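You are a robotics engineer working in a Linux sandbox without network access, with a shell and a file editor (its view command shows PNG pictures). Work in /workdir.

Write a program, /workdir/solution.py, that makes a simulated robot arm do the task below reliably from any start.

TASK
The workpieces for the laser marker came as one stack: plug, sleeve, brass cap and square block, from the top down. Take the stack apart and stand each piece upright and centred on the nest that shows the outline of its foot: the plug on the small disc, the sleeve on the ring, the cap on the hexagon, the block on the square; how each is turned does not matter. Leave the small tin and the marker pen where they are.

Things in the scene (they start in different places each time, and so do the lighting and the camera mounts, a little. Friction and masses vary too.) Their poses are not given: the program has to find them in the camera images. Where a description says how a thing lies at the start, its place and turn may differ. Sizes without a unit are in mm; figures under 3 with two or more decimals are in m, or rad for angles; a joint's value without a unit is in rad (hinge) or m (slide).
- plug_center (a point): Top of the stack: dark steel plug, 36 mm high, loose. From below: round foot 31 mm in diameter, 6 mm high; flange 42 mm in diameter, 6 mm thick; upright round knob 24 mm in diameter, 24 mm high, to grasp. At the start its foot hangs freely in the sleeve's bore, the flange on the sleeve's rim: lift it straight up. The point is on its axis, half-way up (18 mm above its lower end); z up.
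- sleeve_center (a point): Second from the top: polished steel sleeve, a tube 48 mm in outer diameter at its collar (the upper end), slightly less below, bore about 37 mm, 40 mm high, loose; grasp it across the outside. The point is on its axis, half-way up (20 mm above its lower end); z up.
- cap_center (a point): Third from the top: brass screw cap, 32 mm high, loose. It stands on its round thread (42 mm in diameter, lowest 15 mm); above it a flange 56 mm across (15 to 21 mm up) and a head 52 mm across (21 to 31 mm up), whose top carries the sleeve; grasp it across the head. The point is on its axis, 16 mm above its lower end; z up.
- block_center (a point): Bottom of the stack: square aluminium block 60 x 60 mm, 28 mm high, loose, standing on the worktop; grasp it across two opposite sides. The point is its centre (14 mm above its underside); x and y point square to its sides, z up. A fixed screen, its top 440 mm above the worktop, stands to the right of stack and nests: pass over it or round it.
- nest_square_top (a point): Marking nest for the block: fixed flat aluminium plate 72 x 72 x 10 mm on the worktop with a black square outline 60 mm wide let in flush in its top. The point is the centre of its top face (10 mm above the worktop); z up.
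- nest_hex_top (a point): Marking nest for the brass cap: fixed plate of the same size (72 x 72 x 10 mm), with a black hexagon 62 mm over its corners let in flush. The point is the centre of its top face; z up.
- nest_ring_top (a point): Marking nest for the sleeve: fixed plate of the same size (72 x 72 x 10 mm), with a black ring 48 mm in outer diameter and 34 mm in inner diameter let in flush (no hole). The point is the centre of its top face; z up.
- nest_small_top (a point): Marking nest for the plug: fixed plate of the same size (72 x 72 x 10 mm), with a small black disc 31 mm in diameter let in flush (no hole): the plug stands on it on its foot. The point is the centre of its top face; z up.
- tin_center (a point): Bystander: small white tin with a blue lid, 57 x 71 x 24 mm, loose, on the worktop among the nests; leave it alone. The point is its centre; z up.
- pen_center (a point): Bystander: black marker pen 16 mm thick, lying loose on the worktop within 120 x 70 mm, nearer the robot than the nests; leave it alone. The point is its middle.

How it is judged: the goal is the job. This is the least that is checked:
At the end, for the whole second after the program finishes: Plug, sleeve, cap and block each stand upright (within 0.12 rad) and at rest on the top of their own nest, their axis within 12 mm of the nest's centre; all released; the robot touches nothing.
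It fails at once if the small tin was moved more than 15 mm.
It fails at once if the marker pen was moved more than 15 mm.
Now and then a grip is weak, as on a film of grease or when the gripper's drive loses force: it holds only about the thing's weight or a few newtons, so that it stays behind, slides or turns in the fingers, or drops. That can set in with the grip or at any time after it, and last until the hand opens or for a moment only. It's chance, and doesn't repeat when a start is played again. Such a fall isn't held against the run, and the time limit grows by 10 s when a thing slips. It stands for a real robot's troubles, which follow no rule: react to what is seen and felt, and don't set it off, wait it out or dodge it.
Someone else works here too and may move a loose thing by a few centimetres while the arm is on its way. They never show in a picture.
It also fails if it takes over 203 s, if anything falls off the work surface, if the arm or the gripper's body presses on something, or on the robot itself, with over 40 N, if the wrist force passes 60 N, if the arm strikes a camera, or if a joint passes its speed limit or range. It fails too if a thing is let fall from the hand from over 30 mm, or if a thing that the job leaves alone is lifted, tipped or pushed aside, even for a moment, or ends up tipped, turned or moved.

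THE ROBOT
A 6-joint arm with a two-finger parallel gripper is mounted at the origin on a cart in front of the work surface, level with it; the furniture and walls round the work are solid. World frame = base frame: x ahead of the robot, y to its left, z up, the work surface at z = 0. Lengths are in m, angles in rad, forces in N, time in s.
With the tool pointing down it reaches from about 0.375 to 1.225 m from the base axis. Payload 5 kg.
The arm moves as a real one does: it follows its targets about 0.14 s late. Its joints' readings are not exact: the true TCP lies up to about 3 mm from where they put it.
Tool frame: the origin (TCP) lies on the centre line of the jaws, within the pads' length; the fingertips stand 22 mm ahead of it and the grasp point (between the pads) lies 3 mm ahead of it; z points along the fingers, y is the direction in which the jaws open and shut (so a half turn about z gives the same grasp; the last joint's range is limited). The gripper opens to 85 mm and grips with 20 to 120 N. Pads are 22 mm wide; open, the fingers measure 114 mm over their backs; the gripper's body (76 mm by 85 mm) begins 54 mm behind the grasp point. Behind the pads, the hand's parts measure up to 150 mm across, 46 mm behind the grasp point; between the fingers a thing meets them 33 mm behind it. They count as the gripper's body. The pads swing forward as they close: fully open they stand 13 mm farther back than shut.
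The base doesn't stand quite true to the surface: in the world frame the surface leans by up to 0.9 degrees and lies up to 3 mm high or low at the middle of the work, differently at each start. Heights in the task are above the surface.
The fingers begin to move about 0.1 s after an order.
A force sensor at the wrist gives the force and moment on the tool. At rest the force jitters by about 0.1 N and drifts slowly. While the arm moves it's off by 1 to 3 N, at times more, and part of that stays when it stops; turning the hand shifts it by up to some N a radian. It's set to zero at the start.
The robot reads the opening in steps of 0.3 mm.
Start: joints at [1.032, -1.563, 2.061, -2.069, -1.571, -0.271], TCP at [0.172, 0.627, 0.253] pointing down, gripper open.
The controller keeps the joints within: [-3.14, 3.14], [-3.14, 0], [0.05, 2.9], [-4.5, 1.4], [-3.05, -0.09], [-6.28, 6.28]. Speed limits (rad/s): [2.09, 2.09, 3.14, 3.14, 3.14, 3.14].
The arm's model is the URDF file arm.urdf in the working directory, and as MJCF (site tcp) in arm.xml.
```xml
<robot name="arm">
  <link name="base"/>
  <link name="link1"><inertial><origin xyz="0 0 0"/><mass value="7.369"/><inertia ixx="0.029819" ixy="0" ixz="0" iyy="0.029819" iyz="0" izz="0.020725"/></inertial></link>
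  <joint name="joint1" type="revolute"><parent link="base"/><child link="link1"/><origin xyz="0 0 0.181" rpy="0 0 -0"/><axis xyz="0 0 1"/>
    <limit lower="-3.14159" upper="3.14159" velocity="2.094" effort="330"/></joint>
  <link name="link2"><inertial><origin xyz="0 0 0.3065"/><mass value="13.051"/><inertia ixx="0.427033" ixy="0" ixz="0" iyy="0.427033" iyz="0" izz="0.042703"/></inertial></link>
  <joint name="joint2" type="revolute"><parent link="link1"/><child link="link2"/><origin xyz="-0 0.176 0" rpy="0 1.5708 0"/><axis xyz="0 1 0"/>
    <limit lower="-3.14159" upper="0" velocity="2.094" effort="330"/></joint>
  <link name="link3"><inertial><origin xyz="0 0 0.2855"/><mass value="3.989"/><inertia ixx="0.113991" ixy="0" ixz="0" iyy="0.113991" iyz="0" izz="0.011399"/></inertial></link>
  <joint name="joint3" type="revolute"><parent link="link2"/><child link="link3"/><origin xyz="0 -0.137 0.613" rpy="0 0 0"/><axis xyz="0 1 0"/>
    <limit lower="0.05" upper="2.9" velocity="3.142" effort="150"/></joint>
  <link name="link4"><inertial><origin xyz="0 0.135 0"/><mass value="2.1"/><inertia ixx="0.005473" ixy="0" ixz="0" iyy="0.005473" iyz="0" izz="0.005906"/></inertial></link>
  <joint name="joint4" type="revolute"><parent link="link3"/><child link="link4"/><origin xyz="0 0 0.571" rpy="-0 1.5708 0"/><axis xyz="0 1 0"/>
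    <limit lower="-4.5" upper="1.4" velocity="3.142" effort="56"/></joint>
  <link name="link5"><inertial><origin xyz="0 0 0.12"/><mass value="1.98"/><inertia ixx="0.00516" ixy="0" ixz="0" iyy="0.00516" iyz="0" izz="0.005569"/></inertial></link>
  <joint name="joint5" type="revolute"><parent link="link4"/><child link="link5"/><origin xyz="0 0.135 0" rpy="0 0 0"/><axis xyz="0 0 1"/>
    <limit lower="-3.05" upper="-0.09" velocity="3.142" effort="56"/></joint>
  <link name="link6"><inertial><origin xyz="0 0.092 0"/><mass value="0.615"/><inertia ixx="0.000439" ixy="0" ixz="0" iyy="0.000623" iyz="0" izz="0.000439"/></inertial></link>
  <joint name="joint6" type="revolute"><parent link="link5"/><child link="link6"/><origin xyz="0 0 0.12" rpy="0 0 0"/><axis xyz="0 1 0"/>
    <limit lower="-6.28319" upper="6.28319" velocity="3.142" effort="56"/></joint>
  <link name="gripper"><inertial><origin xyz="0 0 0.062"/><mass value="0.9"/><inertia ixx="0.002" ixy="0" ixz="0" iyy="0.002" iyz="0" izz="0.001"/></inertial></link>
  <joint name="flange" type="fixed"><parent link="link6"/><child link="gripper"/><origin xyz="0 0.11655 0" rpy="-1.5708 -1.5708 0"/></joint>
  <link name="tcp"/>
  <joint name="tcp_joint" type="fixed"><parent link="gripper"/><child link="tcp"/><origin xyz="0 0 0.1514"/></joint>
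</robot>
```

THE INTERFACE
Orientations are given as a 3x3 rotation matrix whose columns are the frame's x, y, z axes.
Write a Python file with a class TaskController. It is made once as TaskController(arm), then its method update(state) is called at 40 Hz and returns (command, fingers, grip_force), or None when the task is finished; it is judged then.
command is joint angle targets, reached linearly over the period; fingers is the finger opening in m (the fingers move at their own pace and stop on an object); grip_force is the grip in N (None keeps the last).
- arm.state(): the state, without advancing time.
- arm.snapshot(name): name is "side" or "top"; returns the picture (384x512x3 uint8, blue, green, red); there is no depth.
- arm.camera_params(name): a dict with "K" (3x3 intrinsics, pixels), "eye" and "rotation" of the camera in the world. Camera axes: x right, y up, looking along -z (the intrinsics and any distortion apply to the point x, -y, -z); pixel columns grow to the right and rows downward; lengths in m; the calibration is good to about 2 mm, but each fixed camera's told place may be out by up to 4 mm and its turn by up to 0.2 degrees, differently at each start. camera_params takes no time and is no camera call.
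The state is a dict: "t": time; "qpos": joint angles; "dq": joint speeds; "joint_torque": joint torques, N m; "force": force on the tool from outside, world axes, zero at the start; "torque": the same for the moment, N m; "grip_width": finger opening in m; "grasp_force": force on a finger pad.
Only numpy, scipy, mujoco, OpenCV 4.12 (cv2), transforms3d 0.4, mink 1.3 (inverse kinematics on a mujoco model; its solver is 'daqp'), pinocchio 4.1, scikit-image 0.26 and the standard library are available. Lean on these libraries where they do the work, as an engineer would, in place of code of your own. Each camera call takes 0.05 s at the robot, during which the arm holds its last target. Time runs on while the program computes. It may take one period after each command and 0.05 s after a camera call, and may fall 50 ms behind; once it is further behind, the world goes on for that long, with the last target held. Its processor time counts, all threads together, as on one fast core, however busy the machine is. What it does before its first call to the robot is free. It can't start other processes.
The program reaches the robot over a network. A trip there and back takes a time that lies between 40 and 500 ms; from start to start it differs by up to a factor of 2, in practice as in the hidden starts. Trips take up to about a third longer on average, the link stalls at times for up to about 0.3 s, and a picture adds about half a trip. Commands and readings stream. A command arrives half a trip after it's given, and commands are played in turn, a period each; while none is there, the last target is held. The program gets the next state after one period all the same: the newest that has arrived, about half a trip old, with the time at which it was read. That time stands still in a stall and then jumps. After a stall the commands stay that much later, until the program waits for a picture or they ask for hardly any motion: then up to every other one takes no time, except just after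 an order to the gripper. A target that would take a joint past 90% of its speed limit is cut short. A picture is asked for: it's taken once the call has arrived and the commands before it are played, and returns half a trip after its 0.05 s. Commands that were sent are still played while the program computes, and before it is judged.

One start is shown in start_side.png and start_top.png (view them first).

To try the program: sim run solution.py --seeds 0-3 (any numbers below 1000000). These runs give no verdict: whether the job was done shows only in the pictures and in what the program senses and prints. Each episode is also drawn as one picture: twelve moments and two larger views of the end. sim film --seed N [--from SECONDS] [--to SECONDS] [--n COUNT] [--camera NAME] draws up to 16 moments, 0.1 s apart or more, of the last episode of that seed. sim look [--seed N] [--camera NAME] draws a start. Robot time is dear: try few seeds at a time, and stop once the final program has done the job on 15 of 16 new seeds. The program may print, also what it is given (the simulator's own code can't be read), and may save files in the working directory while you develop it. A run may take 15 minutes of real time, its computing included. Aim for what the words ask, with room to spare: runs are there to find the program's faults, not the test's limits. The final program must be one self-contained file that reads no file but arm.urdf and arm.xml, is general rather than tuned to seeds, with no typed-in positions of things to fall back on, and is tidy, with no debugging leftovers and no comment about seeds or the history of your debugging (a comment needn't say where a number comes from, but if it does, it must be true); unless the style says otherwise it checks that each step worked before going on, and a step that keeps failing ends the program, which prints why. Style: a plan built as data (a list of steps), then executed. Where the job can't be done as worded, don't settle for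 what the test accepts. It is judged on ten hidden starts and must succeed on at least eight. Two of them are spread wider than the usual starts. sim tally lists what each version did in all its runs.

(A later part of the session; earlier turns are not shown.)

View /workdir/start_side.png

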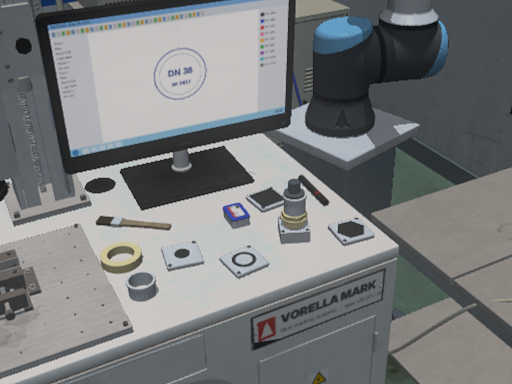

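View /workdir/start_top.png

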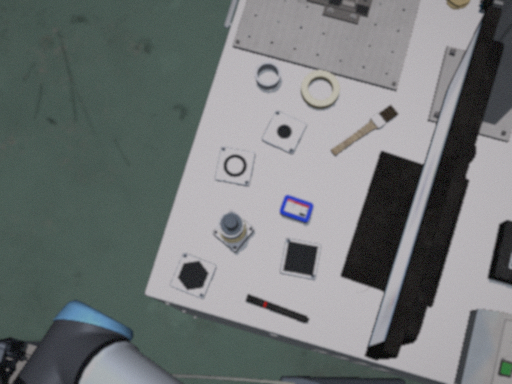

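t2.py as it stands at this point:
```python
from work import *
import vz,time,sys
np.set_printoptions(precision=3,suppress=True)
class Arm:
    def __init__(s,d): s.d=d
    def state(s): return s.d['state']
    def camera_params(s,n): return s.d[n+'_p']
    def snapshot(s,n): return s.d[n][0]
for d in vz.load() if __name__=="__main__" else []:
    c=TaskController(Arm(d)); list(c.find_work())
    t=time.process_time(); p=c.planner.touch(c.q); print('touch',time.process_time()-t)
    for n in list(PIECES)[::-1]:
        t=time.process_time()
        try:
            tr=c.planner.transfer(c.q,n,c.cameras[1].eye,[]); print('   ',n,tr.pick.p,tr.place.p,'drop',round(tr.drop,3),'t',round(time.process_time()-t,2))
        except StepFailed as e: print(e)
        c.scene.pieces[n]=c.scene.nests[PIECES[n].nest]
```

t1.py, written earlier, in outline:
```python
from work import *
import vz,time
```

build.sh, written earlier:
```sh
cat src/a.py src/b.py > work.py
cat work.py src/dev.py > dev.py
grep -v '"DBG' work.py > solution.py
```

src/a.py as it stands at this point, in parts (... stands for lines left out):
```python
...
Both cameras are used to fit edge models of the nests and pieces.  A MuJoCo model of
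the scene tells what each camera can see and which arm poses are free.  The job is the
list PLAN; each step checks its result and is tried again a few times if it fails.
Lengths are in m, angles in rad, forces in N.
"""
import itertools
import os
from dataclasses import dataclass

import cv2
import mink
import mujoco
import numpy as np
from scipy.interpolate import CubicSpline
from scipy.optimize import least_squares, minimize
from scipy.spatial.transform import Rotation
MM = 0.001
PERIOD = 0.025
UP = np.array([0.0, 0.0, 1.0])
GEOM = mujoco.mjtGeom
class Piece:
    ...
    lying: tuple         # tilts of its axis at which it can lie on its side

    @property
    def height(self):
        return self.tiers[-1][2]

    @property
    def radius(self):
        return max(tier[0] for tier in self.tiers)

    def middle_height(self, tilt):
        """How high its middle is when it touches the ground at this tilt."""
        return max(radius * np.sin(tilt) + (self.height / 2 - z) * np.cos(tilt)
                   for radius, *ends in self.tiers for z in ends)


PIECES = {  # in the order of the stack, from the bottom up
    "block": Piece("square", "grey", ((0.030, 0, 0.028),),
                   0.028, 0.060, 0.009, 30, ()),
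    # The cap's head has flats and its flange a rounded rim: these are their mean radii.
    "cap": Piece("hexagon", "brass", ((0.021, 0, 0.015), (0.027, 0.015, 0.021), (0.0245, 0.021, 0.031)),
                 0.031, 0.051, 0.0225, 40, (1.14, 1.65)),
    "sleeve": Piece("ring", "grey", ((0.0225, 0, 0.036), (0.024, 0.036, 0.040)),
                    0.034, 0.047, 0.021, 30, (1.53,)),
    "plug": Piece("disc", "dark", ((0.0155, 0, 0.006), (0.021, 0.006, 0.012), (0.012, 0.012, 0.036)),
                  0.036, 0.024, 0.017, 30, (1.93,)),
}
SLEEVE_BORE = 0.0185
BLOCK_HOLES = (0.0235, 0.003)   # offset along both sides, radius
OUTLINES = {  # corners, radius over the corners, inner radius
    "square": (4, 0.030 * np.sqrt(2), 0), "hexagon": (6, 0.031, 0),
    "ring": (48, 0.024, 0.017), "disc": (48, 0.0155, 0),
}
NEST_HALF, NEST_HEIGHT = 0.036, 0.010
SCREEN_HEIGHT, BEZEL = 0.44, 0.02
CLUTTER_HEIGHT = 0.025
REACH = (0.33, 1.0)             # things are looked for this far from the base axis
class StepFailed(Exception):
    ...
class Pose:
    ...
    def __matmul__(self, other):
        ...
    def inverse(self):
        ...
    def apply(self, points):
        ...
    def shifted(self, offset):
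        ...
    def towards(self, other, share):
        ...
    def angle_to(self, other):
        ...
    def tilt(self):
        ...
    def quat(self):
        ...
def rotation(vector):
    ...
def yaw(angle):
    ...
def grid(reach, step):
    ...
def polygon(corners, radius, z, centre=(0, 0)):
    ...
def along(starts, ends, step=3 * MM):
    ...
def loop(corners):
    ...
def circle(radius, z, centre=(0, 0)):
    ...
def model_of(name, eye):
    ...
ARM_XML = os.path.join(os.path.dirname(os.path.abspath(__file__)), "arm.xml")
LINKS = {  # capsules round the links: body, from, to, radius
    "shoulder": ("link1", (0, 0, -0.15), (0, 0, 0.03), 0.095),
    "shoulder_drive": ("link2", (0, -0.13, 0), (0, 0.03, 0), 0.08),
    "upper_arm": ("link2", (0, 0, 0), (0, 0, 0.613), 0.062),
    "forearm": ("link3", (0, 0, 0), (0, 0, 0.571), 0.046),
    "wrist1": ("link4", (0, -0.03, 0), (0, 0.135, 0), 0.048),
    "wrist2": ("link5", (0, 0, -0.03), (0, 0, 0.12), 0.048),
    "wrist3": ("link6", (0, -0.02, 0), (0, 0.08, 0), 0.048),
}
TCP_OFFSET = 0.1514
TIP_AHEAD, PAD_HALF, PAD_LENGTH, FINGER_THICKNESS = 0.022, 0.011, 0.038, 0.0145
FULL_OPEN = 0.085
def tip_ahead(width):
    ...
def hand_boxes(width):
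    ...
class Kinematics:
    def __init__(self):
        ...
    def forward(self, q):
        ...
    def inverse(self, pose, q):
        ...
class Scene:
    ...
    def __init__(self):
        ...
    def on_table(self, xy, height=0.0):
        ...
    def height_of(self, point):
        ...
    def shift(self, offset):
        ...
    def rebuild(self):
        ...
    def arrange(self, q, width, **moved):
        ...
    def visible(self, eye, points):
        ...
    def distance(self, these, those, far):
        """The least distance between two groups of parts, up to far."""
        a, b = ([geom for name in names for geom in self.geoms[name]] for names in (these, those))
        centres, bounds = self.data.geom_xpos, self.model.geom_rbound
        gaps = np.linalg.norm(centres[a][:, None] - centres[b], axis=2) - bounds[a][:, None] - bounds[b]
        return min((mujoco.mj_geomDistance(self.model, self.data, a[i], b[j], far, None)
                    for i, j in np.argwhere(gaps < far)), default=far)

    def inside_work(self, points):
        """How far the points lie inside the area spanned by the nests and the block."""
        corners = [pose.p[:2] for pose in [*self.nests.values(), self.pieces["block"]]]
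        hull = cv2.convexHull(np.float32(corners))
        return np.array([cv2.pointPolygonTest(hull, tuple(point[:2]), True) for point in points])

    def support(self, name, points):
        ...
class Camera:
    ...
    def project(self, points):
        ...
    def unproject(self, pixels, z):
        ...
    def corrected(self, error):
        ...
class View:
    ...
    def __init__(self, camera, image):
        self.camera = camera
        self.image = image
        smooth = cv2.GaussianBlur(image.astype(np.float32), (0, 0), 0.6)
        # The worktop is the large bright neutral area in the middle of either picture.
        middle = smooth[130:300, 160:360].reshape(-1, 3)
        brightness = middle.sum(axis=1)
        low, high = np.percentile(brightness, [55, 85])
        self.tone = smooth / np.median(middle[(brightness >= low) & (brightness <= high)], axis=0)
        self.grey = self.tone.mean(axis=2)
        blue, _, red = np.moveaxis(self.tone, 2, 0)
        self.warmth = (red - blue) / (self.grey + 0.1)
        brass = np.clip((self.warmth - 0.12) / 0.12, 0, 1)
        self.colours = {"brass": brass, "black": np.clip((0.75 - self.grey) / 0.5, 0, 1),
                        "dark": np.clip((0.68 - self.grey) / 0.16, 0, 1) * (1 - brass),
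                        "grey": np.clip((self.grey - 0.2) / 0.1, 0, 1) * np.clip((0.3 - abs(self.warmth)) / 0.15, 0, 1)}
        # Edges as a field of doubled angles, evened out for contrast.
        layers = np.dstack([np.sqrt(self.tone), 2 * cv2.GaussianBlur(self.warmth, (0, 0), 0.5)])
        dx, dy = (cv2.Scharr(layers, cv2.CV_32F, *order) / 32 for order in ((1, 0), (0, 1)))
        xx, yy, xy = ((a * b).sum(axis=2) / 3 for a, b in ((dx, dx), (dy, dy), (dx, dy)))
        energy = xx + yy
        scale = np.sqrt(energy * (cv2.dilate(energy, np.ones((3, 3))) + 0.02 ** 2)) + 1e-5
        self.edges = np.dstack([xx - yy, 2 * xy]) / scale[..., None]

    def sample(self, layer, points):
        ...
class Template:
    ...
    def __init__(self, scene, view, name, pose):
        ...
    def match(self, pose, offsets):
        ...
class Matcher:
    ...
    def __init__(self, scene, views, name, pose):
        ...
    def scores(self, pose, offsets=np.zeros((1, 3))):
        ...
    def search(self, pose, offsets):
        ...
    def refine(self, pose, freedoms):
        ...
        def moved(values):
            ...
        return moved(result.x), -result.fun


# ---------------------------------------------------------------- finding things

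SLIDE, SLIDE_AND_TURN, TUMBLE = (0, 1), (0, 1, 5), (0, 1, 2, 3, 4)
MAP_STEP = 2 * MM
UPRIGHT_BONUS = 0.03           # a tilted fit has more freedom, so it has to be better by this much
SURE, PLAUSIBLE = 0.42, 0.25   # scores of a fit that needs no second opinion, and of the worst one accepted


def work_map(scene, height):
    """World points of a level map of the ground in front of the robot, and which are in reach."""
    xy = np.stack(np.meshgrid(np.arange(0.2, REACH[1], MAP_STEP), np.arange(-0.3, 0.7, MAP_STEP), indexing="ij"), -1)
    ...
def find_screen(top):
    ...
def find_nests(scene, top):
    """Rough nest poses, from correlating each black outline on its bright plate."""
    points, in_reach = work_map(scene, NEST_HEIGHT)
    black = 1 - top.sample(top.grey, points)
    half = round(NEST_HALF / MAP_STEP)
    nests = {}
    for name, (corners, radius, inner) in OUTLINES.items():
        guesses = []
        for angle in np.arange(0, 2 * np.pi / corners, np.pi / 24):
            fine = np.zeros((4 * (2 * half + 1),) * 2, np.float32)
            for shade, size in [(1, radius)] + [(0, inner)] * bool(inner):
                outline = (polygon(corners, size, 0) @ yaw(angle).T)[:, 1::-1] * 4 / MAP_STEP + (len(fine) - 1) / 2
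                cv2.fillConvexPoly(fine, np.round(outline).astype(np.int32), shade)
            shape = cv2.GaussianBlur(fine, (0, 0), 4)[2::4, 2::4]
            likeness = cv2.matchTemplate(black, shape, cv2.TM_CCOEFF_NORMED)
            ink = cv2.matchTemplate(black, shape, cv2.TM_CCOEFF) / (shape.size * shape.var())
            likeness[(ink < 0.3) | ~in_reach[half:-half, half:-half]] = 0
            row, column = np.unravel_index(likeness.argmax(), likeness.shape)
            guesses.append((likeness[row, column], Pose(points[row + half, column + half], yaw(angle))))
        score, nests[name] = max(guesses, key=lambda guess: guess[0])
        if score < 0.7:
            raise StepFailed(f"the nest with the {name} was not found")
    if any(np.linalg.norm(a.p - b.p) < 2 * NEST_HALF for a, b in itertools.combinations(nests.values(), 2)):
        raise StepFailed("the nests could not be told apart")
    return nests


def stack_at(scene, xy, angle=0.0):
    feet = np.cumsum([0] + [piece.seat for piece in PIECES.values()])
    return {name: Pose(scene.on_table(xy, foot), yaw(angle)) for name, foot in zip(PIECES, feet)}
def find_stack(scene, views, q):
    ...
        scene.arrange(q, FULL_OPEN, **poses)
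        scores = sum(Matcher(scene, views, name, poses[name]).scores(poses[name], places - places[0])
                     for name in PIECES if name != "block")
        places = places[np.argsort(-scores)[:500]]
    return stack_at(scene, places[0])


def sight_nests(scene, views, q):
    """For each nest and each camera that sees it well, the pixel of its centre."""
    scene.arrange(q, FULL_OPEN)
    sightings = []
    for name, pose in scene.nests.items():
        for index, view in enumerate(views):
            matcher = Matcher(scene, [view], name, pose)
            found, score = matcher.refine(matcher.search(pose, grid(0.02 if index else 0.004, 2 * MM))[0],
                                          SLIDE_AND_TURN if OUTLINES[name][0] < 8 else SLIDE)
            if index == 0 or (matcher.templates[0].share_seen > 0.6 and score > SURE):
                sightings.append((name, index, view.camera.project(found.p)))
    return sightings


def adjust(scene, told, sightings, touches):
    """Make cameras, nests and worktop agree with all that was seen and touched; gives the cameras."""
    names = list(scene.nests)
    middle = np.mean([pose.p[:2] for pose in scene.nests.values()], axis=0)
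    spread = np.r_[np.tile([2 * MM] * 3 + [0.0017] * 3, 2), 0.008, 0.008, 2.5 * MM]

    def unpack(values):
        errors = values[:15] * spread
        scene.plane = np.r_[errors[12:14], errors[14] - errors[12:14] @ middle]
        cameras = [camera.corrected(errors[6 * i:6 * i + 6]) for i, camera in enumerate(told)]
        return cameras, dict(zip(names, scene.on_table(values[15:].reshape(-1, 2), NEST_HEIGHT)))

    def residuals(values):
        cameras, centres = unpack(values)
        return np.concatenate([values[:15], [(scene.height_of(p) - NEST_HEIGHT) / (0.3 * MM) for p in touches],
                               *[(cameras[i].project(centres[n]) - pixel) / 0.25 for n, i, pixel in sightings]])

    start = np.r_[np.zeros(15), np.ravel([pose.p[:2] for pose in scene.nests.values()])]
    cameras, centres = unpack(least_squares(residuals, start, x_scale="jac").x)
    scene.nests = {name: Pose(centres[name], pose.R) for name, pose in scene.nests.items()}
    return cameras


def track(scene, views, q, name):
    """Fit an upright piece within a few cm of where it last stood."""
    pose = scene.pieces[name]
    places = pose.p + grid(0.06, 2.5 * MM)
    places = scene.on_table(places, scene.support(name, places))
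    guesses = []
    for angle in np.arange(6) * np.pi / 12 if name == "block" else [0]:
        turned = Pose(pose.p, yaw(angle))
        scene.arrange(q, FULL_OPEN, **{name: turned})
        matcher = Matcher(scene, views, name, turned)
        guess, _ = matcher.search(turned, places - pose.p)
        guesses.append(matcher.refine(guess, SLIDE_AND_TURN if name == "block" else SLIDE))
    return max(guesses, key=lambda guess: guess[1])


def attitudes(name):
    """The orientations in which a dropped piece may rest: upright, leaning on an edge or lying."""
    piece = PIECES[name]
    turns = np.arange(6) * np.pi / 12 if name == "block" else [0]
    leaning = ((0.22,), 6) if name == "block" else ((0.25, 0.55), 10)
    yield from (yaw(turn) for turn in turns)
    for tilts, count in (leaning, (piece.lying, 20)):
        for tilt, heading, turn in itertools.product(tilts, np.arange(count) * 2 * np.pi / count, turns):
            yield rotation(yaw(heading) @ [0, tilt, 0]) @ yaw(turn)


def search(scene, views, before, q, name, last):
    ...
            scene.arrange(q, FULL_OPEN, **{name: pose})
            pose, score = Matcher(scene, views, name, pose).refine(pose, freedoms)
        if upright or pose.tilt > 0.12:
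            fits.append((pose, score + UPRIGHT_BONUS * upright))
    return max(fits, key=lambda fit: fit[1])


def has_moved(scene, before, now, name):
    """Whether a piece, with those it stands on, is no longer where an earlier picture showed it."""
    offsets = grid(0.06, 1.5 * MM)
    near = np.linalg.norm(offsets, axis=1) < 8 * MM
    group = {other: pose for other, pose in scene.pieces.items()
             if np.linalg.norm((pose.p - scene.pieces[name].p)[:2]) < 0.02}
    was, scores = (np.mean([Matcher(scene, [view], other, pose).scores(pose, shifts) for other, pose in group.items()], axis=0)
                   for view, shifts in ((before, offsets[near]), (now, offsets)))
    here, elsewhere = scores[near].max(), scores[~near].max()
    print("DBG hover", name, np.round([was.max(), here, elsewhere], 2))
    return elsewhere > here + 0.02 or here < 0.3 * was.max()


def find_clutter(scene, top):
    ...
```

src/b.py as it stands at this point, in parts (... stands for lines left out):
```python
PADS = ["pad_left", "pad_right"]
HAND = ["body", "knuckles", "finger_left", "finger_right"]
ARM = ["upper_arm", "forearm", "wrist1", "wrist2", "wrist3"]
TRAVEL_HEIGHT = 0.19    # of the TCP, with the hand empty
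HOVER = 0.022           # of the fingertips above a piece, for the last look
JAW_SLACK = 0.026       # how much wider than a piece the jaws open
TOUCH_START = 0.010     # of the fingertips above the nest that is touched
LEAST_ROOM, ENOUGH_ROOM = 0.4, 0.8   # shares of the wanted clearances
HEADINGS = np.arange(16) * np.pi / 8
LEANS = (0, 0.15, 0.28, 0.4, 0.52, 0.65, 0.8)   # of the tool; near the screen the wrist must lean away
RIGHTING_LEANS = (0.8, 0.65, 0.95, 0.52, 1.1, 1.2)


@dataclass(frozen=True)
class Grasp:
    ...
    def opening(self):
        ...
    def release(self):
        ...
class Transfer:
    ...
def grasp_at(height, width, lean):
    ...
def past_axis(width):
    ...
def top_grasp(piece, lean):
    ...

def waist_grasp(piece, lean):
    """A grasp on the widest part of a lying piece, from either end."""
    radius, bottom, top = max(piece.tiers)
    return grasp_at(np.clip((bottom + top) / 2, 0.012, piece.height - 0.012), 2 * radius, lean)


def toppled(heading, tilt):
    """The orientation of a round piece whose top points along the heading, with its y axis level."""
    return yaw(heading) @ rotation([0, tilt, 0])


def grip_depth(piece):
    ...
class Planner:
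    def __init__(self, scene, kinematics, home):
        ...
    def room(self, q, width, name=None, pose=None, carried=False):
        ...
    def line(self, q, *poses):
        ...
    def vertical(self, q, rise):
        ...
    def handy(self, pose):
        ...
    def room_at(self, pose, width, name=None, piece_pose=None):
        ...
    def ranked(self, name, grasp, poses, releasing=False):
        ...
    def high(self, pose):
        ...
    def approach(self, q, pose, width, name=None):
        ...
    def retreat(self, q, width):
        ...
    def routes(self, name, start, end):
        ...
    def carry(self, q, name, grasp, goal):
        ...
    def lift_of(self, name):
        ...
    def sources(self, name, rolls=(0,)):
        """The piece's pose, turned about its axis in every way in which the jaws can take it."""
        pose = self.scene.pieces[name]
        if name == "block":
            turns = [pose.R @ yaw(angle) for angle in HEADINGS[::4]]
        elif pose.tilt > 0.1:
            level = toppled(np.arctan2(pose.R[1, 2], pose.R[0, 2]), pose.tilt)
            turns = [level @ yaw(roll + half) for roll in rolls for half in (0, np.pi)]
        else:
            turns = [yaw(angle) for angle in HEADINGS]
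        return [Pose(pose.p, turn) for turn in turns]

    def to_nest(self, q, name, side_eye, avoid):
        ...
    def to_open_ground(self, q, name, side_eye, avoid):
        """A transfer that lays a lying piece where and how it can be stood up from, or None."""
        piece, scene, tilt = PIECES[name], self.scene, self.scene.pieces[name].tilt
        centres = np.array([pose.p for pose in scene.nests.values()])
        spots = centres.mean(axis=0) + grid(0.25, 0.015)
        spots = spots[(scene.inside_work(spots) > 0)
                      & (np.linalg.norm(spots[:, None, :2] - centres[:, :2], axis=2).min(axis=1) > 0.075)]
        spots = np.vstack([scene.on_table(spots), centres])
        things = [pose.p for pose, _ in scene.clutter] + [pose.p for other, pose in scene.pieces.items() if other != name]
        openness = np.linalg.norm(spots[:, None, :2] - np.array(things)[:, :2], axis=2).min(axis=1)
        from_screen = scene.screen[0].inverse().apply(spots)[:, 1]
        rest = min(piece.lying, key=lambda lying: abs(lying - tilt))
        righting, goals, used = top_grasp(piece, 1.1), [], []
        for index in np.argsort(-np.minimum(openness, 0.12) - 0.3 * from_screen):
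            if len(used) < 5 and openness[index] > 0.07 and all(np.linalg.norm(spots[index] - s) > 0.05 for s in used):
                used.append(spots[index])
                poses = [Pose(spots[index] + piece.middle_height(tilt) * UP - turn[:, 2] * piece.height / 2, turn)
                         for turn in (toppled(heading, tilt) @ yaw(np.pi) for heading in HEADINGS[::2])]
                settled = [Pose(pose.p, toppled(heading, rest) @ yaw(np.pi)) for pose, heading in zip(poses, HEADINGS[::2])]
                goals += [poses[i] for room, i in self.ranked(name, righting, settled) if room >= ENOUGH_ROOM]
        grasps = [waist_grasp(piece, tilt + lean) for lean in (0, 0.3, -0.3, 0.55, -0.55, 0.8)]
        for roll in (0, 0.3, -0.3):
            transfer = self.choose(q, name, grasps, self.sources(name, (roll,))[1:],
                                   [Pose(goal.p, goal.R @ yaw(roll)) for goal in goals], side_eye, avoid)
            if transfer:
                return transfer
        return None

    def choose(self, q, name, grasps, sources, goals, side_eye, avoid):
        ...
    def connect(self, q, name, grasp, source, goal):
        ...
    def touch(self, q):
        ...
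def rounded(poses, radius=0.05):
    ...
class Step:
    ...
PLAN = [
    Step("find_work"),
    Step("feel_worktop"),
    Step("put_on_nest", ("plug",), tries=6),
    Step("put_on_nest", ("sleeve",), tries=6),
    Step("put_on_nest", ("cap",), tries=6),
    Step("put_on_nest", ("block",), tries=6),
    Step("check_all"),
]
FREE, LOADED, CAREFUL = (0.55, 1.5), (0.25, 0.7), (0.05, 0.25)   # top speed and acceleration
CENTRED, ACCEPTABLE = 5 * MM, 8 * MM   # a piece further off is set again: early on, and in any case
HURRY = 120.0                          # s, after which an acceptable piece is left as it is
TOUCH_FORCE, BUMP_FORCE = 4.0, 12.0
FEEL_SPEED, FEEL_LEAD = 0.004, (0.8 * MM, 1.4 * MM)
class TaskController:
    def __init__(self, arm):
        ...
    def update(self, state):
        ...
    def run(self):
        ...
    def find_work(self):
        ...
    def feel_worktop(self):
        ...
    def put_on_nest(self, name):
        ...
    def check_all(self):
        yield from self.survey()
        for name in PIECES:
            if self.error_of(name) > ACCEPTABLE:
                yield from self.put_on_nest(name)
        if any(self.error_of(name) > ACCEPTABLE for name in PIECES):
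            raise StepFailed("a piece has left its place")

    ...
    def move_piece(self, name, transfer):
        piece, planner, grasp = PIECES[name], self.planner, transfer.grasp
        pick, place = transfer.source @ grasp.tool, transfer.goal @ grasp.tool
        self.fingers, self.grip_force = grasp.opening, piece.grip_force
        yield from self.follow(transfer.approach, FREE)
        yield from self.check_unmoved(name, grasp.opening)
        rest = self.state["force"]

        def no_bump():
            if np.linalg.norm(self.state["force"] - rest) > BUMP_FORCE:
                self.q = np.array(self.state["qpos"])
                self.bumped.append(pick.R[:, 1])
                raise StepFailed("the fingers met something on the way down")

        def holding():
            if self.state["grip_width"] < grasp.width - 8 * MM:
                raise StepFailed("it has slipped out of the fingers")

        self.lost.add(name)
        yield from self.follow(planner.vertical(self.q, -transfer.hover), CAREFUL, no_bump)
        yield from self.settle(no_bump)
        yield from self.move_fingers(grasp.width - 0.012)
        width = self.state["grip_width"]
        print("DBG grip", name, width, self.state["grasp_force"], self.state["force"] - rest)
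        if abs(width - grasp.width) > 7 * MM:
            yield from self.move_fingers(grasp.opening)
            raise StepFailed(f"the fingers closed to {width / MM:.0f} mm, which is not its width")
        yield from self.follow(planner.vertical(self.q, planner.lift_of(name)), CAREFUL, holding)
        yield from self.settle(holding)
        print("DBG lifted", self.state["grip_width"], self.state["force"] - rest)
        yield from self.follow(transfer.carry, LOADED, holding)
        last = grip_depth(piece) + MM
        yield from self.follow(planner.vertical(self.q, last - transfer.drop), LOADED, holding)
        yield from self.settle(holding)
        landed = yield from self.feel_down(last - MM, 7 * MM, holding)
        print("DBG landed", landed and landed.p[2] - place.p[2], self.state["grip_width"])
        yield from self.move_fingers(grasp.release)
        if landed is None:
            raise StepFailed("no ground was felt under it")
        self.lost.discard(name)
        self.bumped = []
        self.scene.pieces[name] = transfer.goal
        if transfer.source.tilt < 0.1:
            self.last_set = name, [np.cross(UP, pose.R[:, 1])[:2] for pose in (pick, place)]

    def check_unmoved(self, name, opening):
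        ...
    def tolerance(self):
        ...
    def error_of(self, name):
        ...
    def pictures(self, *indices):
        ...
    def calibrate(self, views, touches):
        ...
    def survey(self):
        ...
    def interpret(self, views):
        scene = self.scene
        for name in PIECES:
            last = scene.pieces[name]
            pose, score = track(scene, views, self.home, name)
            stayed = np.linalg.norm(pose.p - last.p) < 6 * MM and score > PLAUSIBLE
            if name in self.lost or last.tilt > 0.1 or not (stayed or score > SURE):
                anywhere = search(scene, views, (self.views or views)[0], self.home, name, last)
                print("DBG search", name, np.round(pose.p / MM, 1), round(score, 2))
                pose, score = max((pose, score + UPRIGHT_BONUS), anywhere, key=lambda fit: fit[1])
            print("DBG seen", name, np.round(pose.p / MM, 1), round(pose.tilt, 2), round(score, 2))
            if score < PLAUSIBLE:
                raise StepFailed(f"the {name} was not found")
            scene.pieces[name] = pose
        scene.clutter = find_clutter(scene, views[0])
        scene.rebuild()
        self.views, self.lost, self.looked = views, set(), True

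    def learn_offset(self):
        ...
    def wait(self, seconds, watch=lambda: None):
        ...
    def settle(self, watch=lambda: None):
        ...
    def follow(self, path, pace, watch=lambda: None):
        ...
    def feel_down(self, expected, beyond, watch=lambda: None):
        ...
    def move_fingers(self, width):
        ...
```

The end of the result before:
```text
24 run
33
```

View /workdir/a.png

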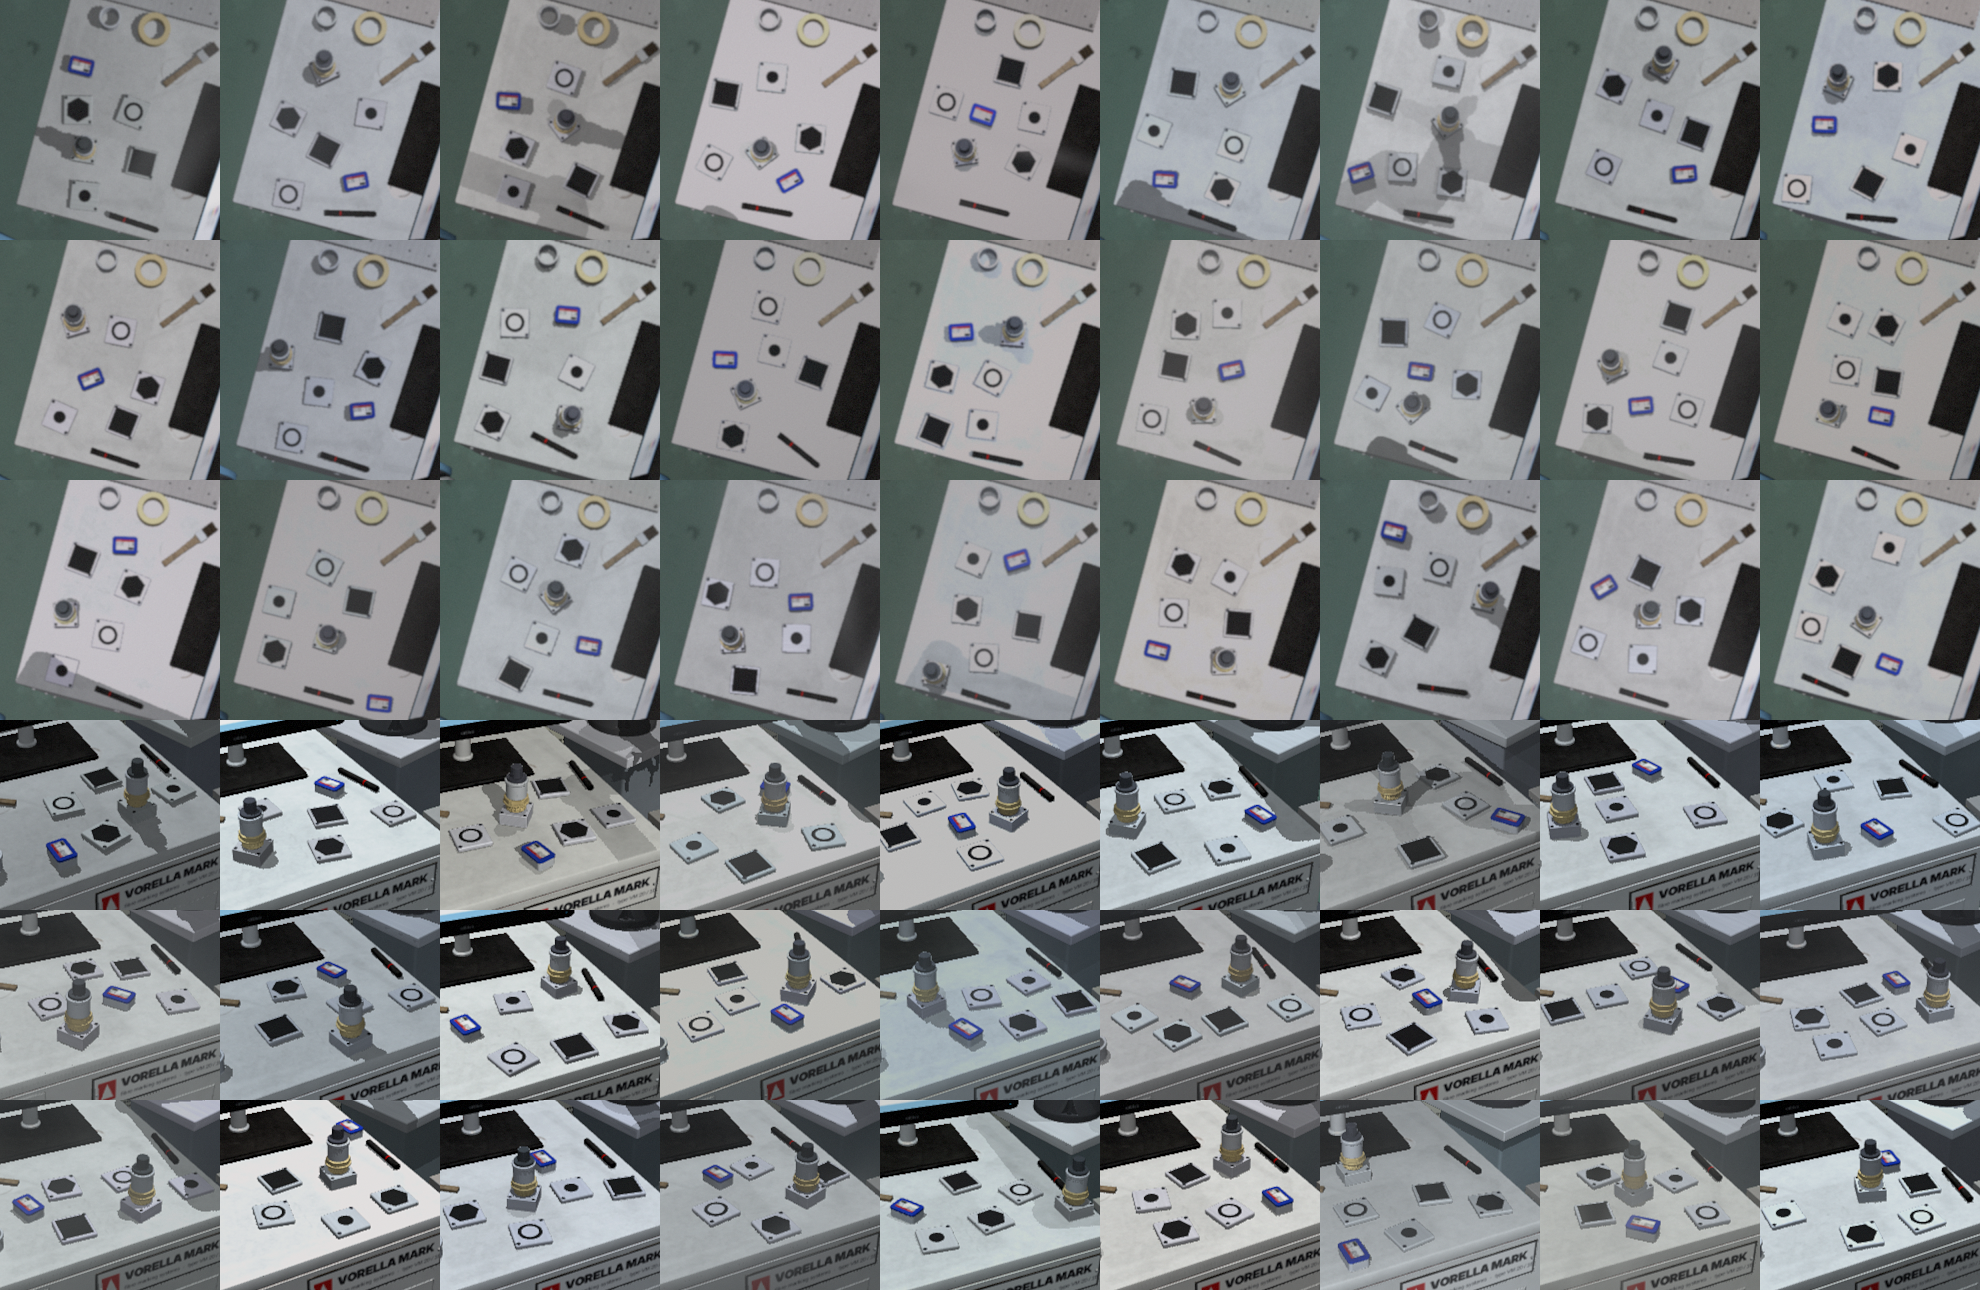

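```bash
cd /workdir; python - <<'E'
s=open('src/a.py').read()
s=s.replace('''        self.tone = smooth / np.median(middle[(brightness >= low) & (brightness <= high)], axis=0)
''','''        white = np.median(middle[(brightness >= low) & (brightness <= high)], axis=0)
        black = np.percentile(smooth[:300, 100:].mean(axis=2), 2)   # haze lifts it
        self.tone = np.maximum(0.13 + 0.87 * (smooth - black) / (white - black), 0.02).astype(np.float32)
''')
s=s.replace("(1.14, 1.65)","(1.14, 1.57, 1.77)")
a=s.index("def sight_nests"); b=s.index("def adjust(")
s=s[:a]+'''def sight_nests(scene, views, q):
    """For each nest and each camera that sees it well, the pixel of its centre."""
    scene.arrange(q, FULL_OPEN)
    sightings = []
    for index, view in enumerate(views):
        matchers = {name: Matcher(scene, [view], name, pose) for name, pose in scene.nests.items()}
        matchers = {name: m for name, m in matchers.items() if index == 0 or m.templates[0].share_seen > 0.6}
        offsets = grid(0.03, 1.5 * MM)   # a camera's error shifts all nests alike
        shift = offsets[np.argmax(sum(m.scores(scene.nests[name], offsets) for name, m in matchers.items()))]
        for name, matcher in matchers.items():
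            found, score = matcher.refine(scene.nests[name].shifted(shift),
                                          SLIDE_AND_TURN if OUTLINES[name][0] < 8 else SLIDE)
            if index == 0 or score > SURE:
                sightings.append((name, index, view.camera.project(found.p)))
    return sightings


'''+s[b:]
a=s.index("def track("); b=s.index("def attitudes")
s=s[:a]+'''def track_stack(scene, views, q, names):
    """Move the pieces that still stand on each other to where they fit best together; gives the score."""
    scene.arrange(q, FULL_OPEN)
    offsets = grid(0.07, 2 * MM)
    scores = np.mean([Matcher(scene, views, name, scene.pieces[name]).scores(scene.pieces[name], offsets)
                      for name in names if name != "block"], axis=0)
    for name in names:
        scene.pieces[name] = scene.pieces[name].shifted(offsets[scores.argmax()])
    return scores.max()


def track(scene, views, q, name, reach):
    """Fit an upright piece near where it last stood."""
    pose = scene.pieces[name]
    places = pose.p + grid(reach, 2.5 * MM)
    places = scene.on_table(places, scene.support(name, places))
    guesses = []
    for angle in np.arange(6) * np.pi / 12 if name == "block" else [0]:
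        turned = Pose(pose.p, yaw(angle))
        scene.arrange(q, FULL_OPEN, **{name: turned})
        matcher = Matcher(scene, views, name, turned)
        guess, _ = matcher.search(turned, places - pose.p)
        guesses.append(matcher.refine(guess, SLIDE_AND_TURN if name == "block" else SLIDE))
    return max(guesses, key=lambda guess: guess[1])


'''+s[b:]
s=s.replace('''    yield from (yaw(turn) for turn in turns)
    for tilts, count in (leaning, (piece.lying, 20)):
        for tilt, heading, turn in itertools.product(tilts, np.arange(count) * 2 * np.pi / count, turns):
            yield rotation(yaw(heading) @ [0, tilt, 0]) @ yaw(turn)
''','''    standing = (0, np.pi) if name == "cap" else (0,)
    for kind, (tilts, count) in dict(standing=(standing, 1), leaning=leaning, lying=(piece.lying, 20)).items():
        for tilt, heading, turn in itertools.product(tilts, np.arange(count) * 2 * np.pi / count, turns):
            yield kind, rotation(yaw(heading) @ [0, tilt, 0]) @ yaw(turn)
''').replace("may rest: upright, leaning","may rest: standing, leaning")
a=s.index("    guesses = []\n    for places, turn in"); b=s.index("def has_moved")
s=s[:a]+'''    guesses = []
    for places, (kind, turn) in itertools.product(regions, attitudes(name)):
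        height = piece.middle_height(np.arccos(np.clip(turn[2, 2], -1, 1)))
        middles = scene.on_table(places, scene.support(name, places) + height)
        pose = Pose(middles.mean(axis=0) - turn[:, 2] * piece.height / 2, turn)
        scene.arrange(q, FULL_OPEN, **{**dict.fromkeys(PIECES), name: pose})
        guesses.append((kind, *Matcher(scene, views, name, pose).search(pose, middles - middles.mean(axis=0))))
    guesses.sort(key=lambda guess: -guess[2])
    fits = [(last, -1)]
    for wanted, count, propped in (("standing", 4, False), ("lying", 16, False), ("leaning", 6, True), ("lying", 4, True)):
        for pose in [pose for kind, pose, _ in guesses if kind == wanted][:count]:
            turning = name == "block" or (wanted == "lying" and not propped)
            for _ in range(2):
                scene.arrange(q, FULL_OPEN, **{name: pose})
                pose, score = Matcher(scene, views, name, pose).refine(pose, (TUMBLE if propped else SLIDE) + (5,) * turning)
            scene.arrange(q, FULL_OPEN, **{name: pose})
            if scene.can_rest(name, propped) and not (propped and pose.tilt < 0.12):
                fits.append((pose, score - PROPPED_PENALTY * propped))
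    print("DBG fits", [(np.round(p.p / MM), np.round(p.R[:, 2], 1), round(s, 2)) for p, s in sorted(fits, key=lambda f: -f[1])[:3]])
    return max(fits, key=lambda fit: fit[1])


'''+s[b:]
s=s.replace("UPRIGHT_BONUS = 0.03           # a tilted fit has more freedom, so it has to be better by this much","PROPPED_PENALTY = 0.04         # a fit that leans on something has more freedom, so it must be this much better")
s=s.replace('''    def inside_work''','''    def can_rest(self, name, propped):
        """Whether the arranged piece is clear of other things and, if propped, touches something raised."""
        slack = 4 * MM
        gaps = {other: self.distance([name], [other], 2 * slack) for other in ["table", "nests", *PIECES] if other != name}
        if {name, "plug", "sleeve"} == {"plug", "sleeve"}:   # the sleeve is modelled without its bore
            other = "plug" if name == "sleeve" else "sleeve"
            gaps[other] = max(gaps[other], min(0, gaps[other] + 0.012))
        raised = min(self.distance([name], ["clutter"], 2 * slack), *(gap for other, gap in gaps.items() if other != "table"))
        return min(gaps.values()) > -slack and (not propped or raised < slack)

    def stack(self, without=()):
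        """The pieces that stand on each other, from the block up."""
        names = []
        for name, pose in self.pieces.items():
            if name in without or pose.tilt > 0.1 or np.linalg.norm(pose.p[:2] - self.pieces["block"].p[:2]) > 0.025:
                break
            names.append(name)
        return names

    def inside_work''')
s=s.replace('''def has_moved(''','''def locate_pieces(scene, views, before, q, lost):
    """Update the poses of all pieces; the lost ones may be anywhere and lie anyhow."""
    last, stack = dict(scene.pieces), scene.stack(without=lost)
    scene.pieces.update({name: last[name].shifted(-UP) for name in lost})
    try:
        covered = stack[:-1] if len(stack) > 1 and track_stack(scene, views, q, stack) > PLAUSIBLE else []
        if covered:
            scene.pieces["block"], _ = track(scene, views, q, "block", 5 * MM)
        for name in sorted((name for name in PIECES if name not in covered), key=lambda name: name in lost):
            expected = scene.pieces[name] = last[name] if name in lost else scene.pieces[name]
            pose, score = track(scene, views, q, name, 0.06)
            stayed = np.linalg.norm(pose.p - expected.p) < 8 * MM and score > PLAUSIBLE
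            if name in lost or expected.tilt > 0.1 or not (stayed or score > SURE):
                pose, score = max((pose, score), search(scene, views, before, q, name, expected), key=lambda fit: fit[1])
            print("DBG seen", name, np.round(pose.p / MM, 1), round(pose.tilt, 2), round(score, 2))
            if score < PLAUSIBLE:
                raise StepFailed(f"the {name} was not found")
            scene.pieces[name] = pose
    except StepFailed:
        scene.pieces = last
        raise
    if covered and len(scene.stack()) == len(covered):
        locate_pieces(scene, views, before, q, ())   # the top piece has come off, so another is on top now


def has_moved(''')
s=s.replace('''    @property
    def radius(self)''','''    @property
    def flip(self):
        """Puts the top where the foot was."""
        return Pose(self.height * UP, np.diag([1.0, -1.0, -1.0]))

    @property
    def radius(self)''')
s=s.replace("SLEEVE_BORE = 0.0185\n","SLEEVE_BORE = 0.0185\nCOLLAR_READING = 0.0446         # the jaws read more than this on the sleeve's collar, less on its foot\n")
open('src/a.py','w').write(s)

s=open('src/b.py').read()
a=s.index("        for name in PIECES:\n            last = scene"); b=s.index("        scene.clutter = find_clutter")
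s=s[:a]+"        locate_pieces(scene, views, (self.views or views)[0], self.home, self.lost)\n"+s[b:]
s=s.replace('''def toppled(''','''def foot_grasp(piece, lean):
    """A grasp on the foot of a piece that stands on its head."""
    grasp = top_grasp(replace(piece, grip_width=2 * piece.tiers[0][0]), lean)
    return Grasp(piece.flip @ grasp.tool, grasp.width)


def toppled(''')
s=s.replace('''        elif pose.tilt > 0.1:
            level''','''        elif 0.1 < pose.tilt < INVERTED:
            level''').replace("turns = [yaw(angle) for angle in HEADINGS]","turns = [yaw(angle) @ pose.R for angle in HEADINGS]")
s=s.replace('''"""A transfer that lays a lying piece where''','''"""A transfer that lays a toppled piece where''')
s=s.replace('''        righting, goals, used =''','''        inverted = tilt > INVERTED
        tilt = rest if inverted else tilt
        righting, goals, used =''')
s=s.replace('''        grasps = [waist_grasp(''','''        if inverted:
            return self.choose(q, name, [foot_grasp(piece, lean) for lean in RIGHTING_LEANS], self.sources(name),
                               goals, side_eye, avoid)
        grasps = [waist_grasp(''')
s=s.replace("HEADINGS = np","INVERTED = 2.6          # tilt beyond which a piece stands on its head\nHEADINGS = np")
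s=s.replace('''            yield from self.move_fingers(grasp.opening)
            raise StepFailed(f"the fingers closed to {width / MM:.0f} mm, which is not its width")
''','''            yield from self.move_fingers(grasp.opening)
            raise StepFailed(f"the fingers closed to {width / MM:.0f} mm, which is not its width")
        if name == "sleeve" and fell and transfer.goal.tilt < 0.1 and width < COLLAR_READING:
            yield from self.move_fingers(grasp.opening)
            yield from self.follow(planner.vertical(self.q, transfer.hover), LOADED)
            self.scene.pieces[name], self.looked = transfer.source @ piece.flip, True
            raise StepFailed("the fingers feel its foot where its collar seemed to be")
''')
s=s.replace('''        pick, place = transfer.source @ grasp.tool''','''        fell = name not in self.scene.stack()
        pick, place = transfer.source @ grasp.tool''')
s=s.replace("        if transfer.source.tilt < 0.1:\n","        if transfer.source.tilt < 0.1:\n")
open('src/b.py','w').write(s)
s=open('src/a.py').read().replace("import dataclass","import dataclass, replace"); open('src/a.py','w').write(s)
E
sh build.sh
cat > t8.py <<'E'
from t2 import *
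from t1 import draw
import io,contextlib
R=[]
for i,d in enumerate(vz.load()):
    c=TaskController(Arm(d)); o=io.StringIO(); t=time.process_time()
    try:
        with contextlib.redirect_stdout(o): list(c.find_work())
    except StepFailed as e: print(i,'FAIL',e,o.getvalue()); continue
    sc=c.scene; sc.arrange(c.q,.085); t=time.process_time()-t
    res=np.array([c.cameras[k].project(sc.nests[n].p)-px for n,k,px in c.sightings])
    S=[Matcher(sc,c.views,n,p).scores(p)[0] for n,p in sc.pieces.items()]
    p=sc.pieces['plug']; a=[Matcher(sc,[v],'plug',p).refine(p,SLIDE)[0].p for v in c.views]
    print(i,len(res),'res %.2f'%res.std(),np.round(S,2),'plug-blk',((p.p-sc.pieces['block'].p)*1e3)[:2].round(1),'top-side',((a[0]-a[1])*1e3)[:2].round(1),'scr',sc.screen[0].apply([-.42,.05,0])[:2],'clut',len(sc.clutter),'fits' in o.getvalue(),round(t,1))
    R.append(cv2.resize(draw(sc,c.views,c.q,2)[0][60:720,280:840],None,fx=.5,fy=.5,interpolation=cv2.INTER_AREA))
R+=[0*R[0]]*7
cv2.imwrite('a.png',np.vstack([np.hstack(R[i:i+7]) for i in range(0,len(R)-7,7)]))
E
OMP_NUM_THREADS=1 python t8.py
```

```text
0 8 res 0.07 [0.39 0.38 0.52 0.46] plug-blk [ 2. -0.] top-side [ 1.8 -0.7] scr [0.2624 0.0647] clut 9 False 2.8
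1 8 res 0.06 [0.45 0.44 0.46 0.5 ] plug-blk [-0.9 -1.1] top-side [1.2 0.6] scr [0.2533 0.0592] clut 9 False 2.7
2 7 res 0.12 [0.46 0.43 0.46 0.52] plug-blk [ 1.5 -2.4] top-side [0.7 0.3] scr [0.2602 0.0585] clut 8 False 2.7
3 8 res 0.07 [0.38 0.44 0.63 0.49] plug-blk [2.5 0.9] top-side [0.3 0.9] scr [0.258  0.0597] clut 9 False 2.4
4 8 res 0.05 [0.49 0.47 0.54 0.53] plug-blk [2.2 0.2] top-side [-0.3 -0.3] scr [0.2588 0.0627] clut 9 False 2.8
5 8 res 0.08 [0.51 0.37 0.52 0.49] plug-blk [ 0.4 -0.6] top-side [ 1.  -1.9] scr [0.2576 0.058 ] clut 8 False 2.2
6 8 res 0.06 [0.31 0.36 0.49 0.47] plug-blk [-0.   0.8] top-side [-1.1 -2.2] scr [0.2538 0.0615] clut 9 False 2.2
7 7 res 0.10 [0.41 0.37 0.51 0.43] plug-blk [2.3 1.9] top-side [-0.5 -3.8] scr [0.2628 0.0658] clut 10 False 2.4
8 8 res 0.07 [0.4  0.38 0.46 0.5 ] plug-blk [-0.3  0.2] top-side [ 0.  -0.5] scr [0.2555 0.0621] clut 8 False 2.8
9 8 res 0.05 [0.44 0.35 0.5  0.53] plug-blk [3.3 1.3] top-side [-0.4 -0.5] scr [0.2581 0.0625] clut 11 False 2.6
10 8 res 0.05 [0.46 0.35 0.53 0.47] plug-blk [-0.2 -0.4] top-side [0.5 0.5] scr [0.2524 0.0588] clut 9 False 2.3
11 8 res 0.05 [0.44 0.45 0.54 0.55] plug-blk [0.9 1.4] top-side [0.1 0. ] scr [0.2586 0.0662] clut 10 False 2.1
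12 8 res 0.07 [0.36 0.42 0.49 0.49] plug-blk [ 2.4 -2.2] top-side [-0.3 -1.3] scr [0.2614 0.0642] clut 8 False 2.2
13 8 res 0.07 [0.5  0.36 0.49 0.51] plug-blk [-0.6  1.8] top-side [1.5 0.6] scr [0.2542 0.0595] clut 8 False 2.4
14 8 res 0.05 [0.51 0.41 0.46 0.5 ] plug-blk [-0.6 -3. ] top-side [-0.1  0.4] scr [0.2544 0.064 ] clut 7 False 2.3
15 8 res 0.06 [0.42 0.4  0.48 0.51] plug-blk [-0.4  1.3] top-side [-1.  -0.3] scr [0.2598 0.0693] clut 9 False 2.1
16 7 res 0.10 [0.43 0.38 0.47 0.5 ] plug-blk [0.8 1.5] top-side [-0.2 -1.5] scr [0.2535 0.0636] clut 8 False 1.8
17 8 res 0.05 [0.41 0.35 0.51 0.43] plug-blk [-1.3 -2. ] top-side [ 0.7 -0.9] scr [0.2536 0.0597] clut 7 False 2.1
18 8 res 0.05 [0.44 0.23 0.54 0.51] plug-blk [-0.6 -0.4] top-side [-0.1  0.2] scr [0.2559 0.0662] clut 8 False 2.3
19 8 res 0.06 [0.43 0.34 0.5  0.46] plug-blk [1.1 0.3] top-side [-0.6 -2.4] scr [0.2619 0.0639] clut 11 False 2.7
20 8 res 0.05 [0.39 0.34 0.58 0.46] plug-blk [ 2.2 -0.6] top-side [ 0.4 -1.5] scr [0.2566 0.0604] clut 9 False 2.3
21 8 res 0.04 [0.46 0.38 0.6  0.44] plug-blk [ 2.2 -1.9] top-side [-0.7  0.9] scr [0.2571 0.0595] clut 7 False 2.4
22 8 res 0.06 [0.5  0.36 0.45 0.45] plug-blk [3.8 0.9] top-side [0.1 0.9] scr [0.2577 0.0604] clut 8 False 2.1
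23 8 res 0.05 [0.34 0.37 0.6  0.49] plug-blk [-0.5  2.1] top-side [-0.2  0.7] scr [0.2624 0.0681] clut 10 False 2.2
24 8 res 0.17 [0.39 0.43 0.49 0.48] plug-blk [-1.9 -1.4] top-side [-2.  -0.8] scr [0.2563 0.0566] clut 9 False 1.9
25 8 res 0.06 [0.36 0.41 0.55 0.45] plug-blk [-1.5 -1.1] top-side [1.3 1.1] scr [0.2548 0.0689] clut 10 False 1.9
26 8 res 0.29 [0.44 0.41 0.53 0.48] plug-blk [ 0.5 -0. ] top-side [2.2 0.9] scr [0.2553 0.0614] clut 10 False 2.4
27 8 res 0.07 [0.41 0.47 0.53 0.45] plug-blk [3.2 5.9] top-side [ 1.8 -0.8] scr [0.2554 0.0654] clut 10 False 2.2
28 8 res 0.05 [0.36 0.37 0.57 0.42] plug-blk [-3.  -2.6] top-side [-2.5 -2.8] scr [0.2588 0.0562] clut 10 False 2.5
29 8 res 0.09 [0.39 0.38 0.58 0.42] plug-blk [ 1.9 -0.4] top-side [1.4 0.2] scr [0.2532 0.0641] clut 8 False 2.4
30 8 res 0.06 [0.41 0.4  0.55 0.47] plug-blk [-0.8 -1.2] top-side [ 0.2 -0.4] scr [0.2544 0.0628] clut 11 False 2.2
31 8 res 0.05 [0.3  0.28 0.52 0.42] plug-blk [ 2.5 -0.7] top-side [-1.2  0.9] scr [0.2642 0.0597] clut 7 False 2.6
32 8 res 0.06 [0.46 0.38 0.49 0.49] plug-blk [1.  1.4] top-side [-0.  -0.1] scr [0.253  0.0663] clut 8 False 2.8
```

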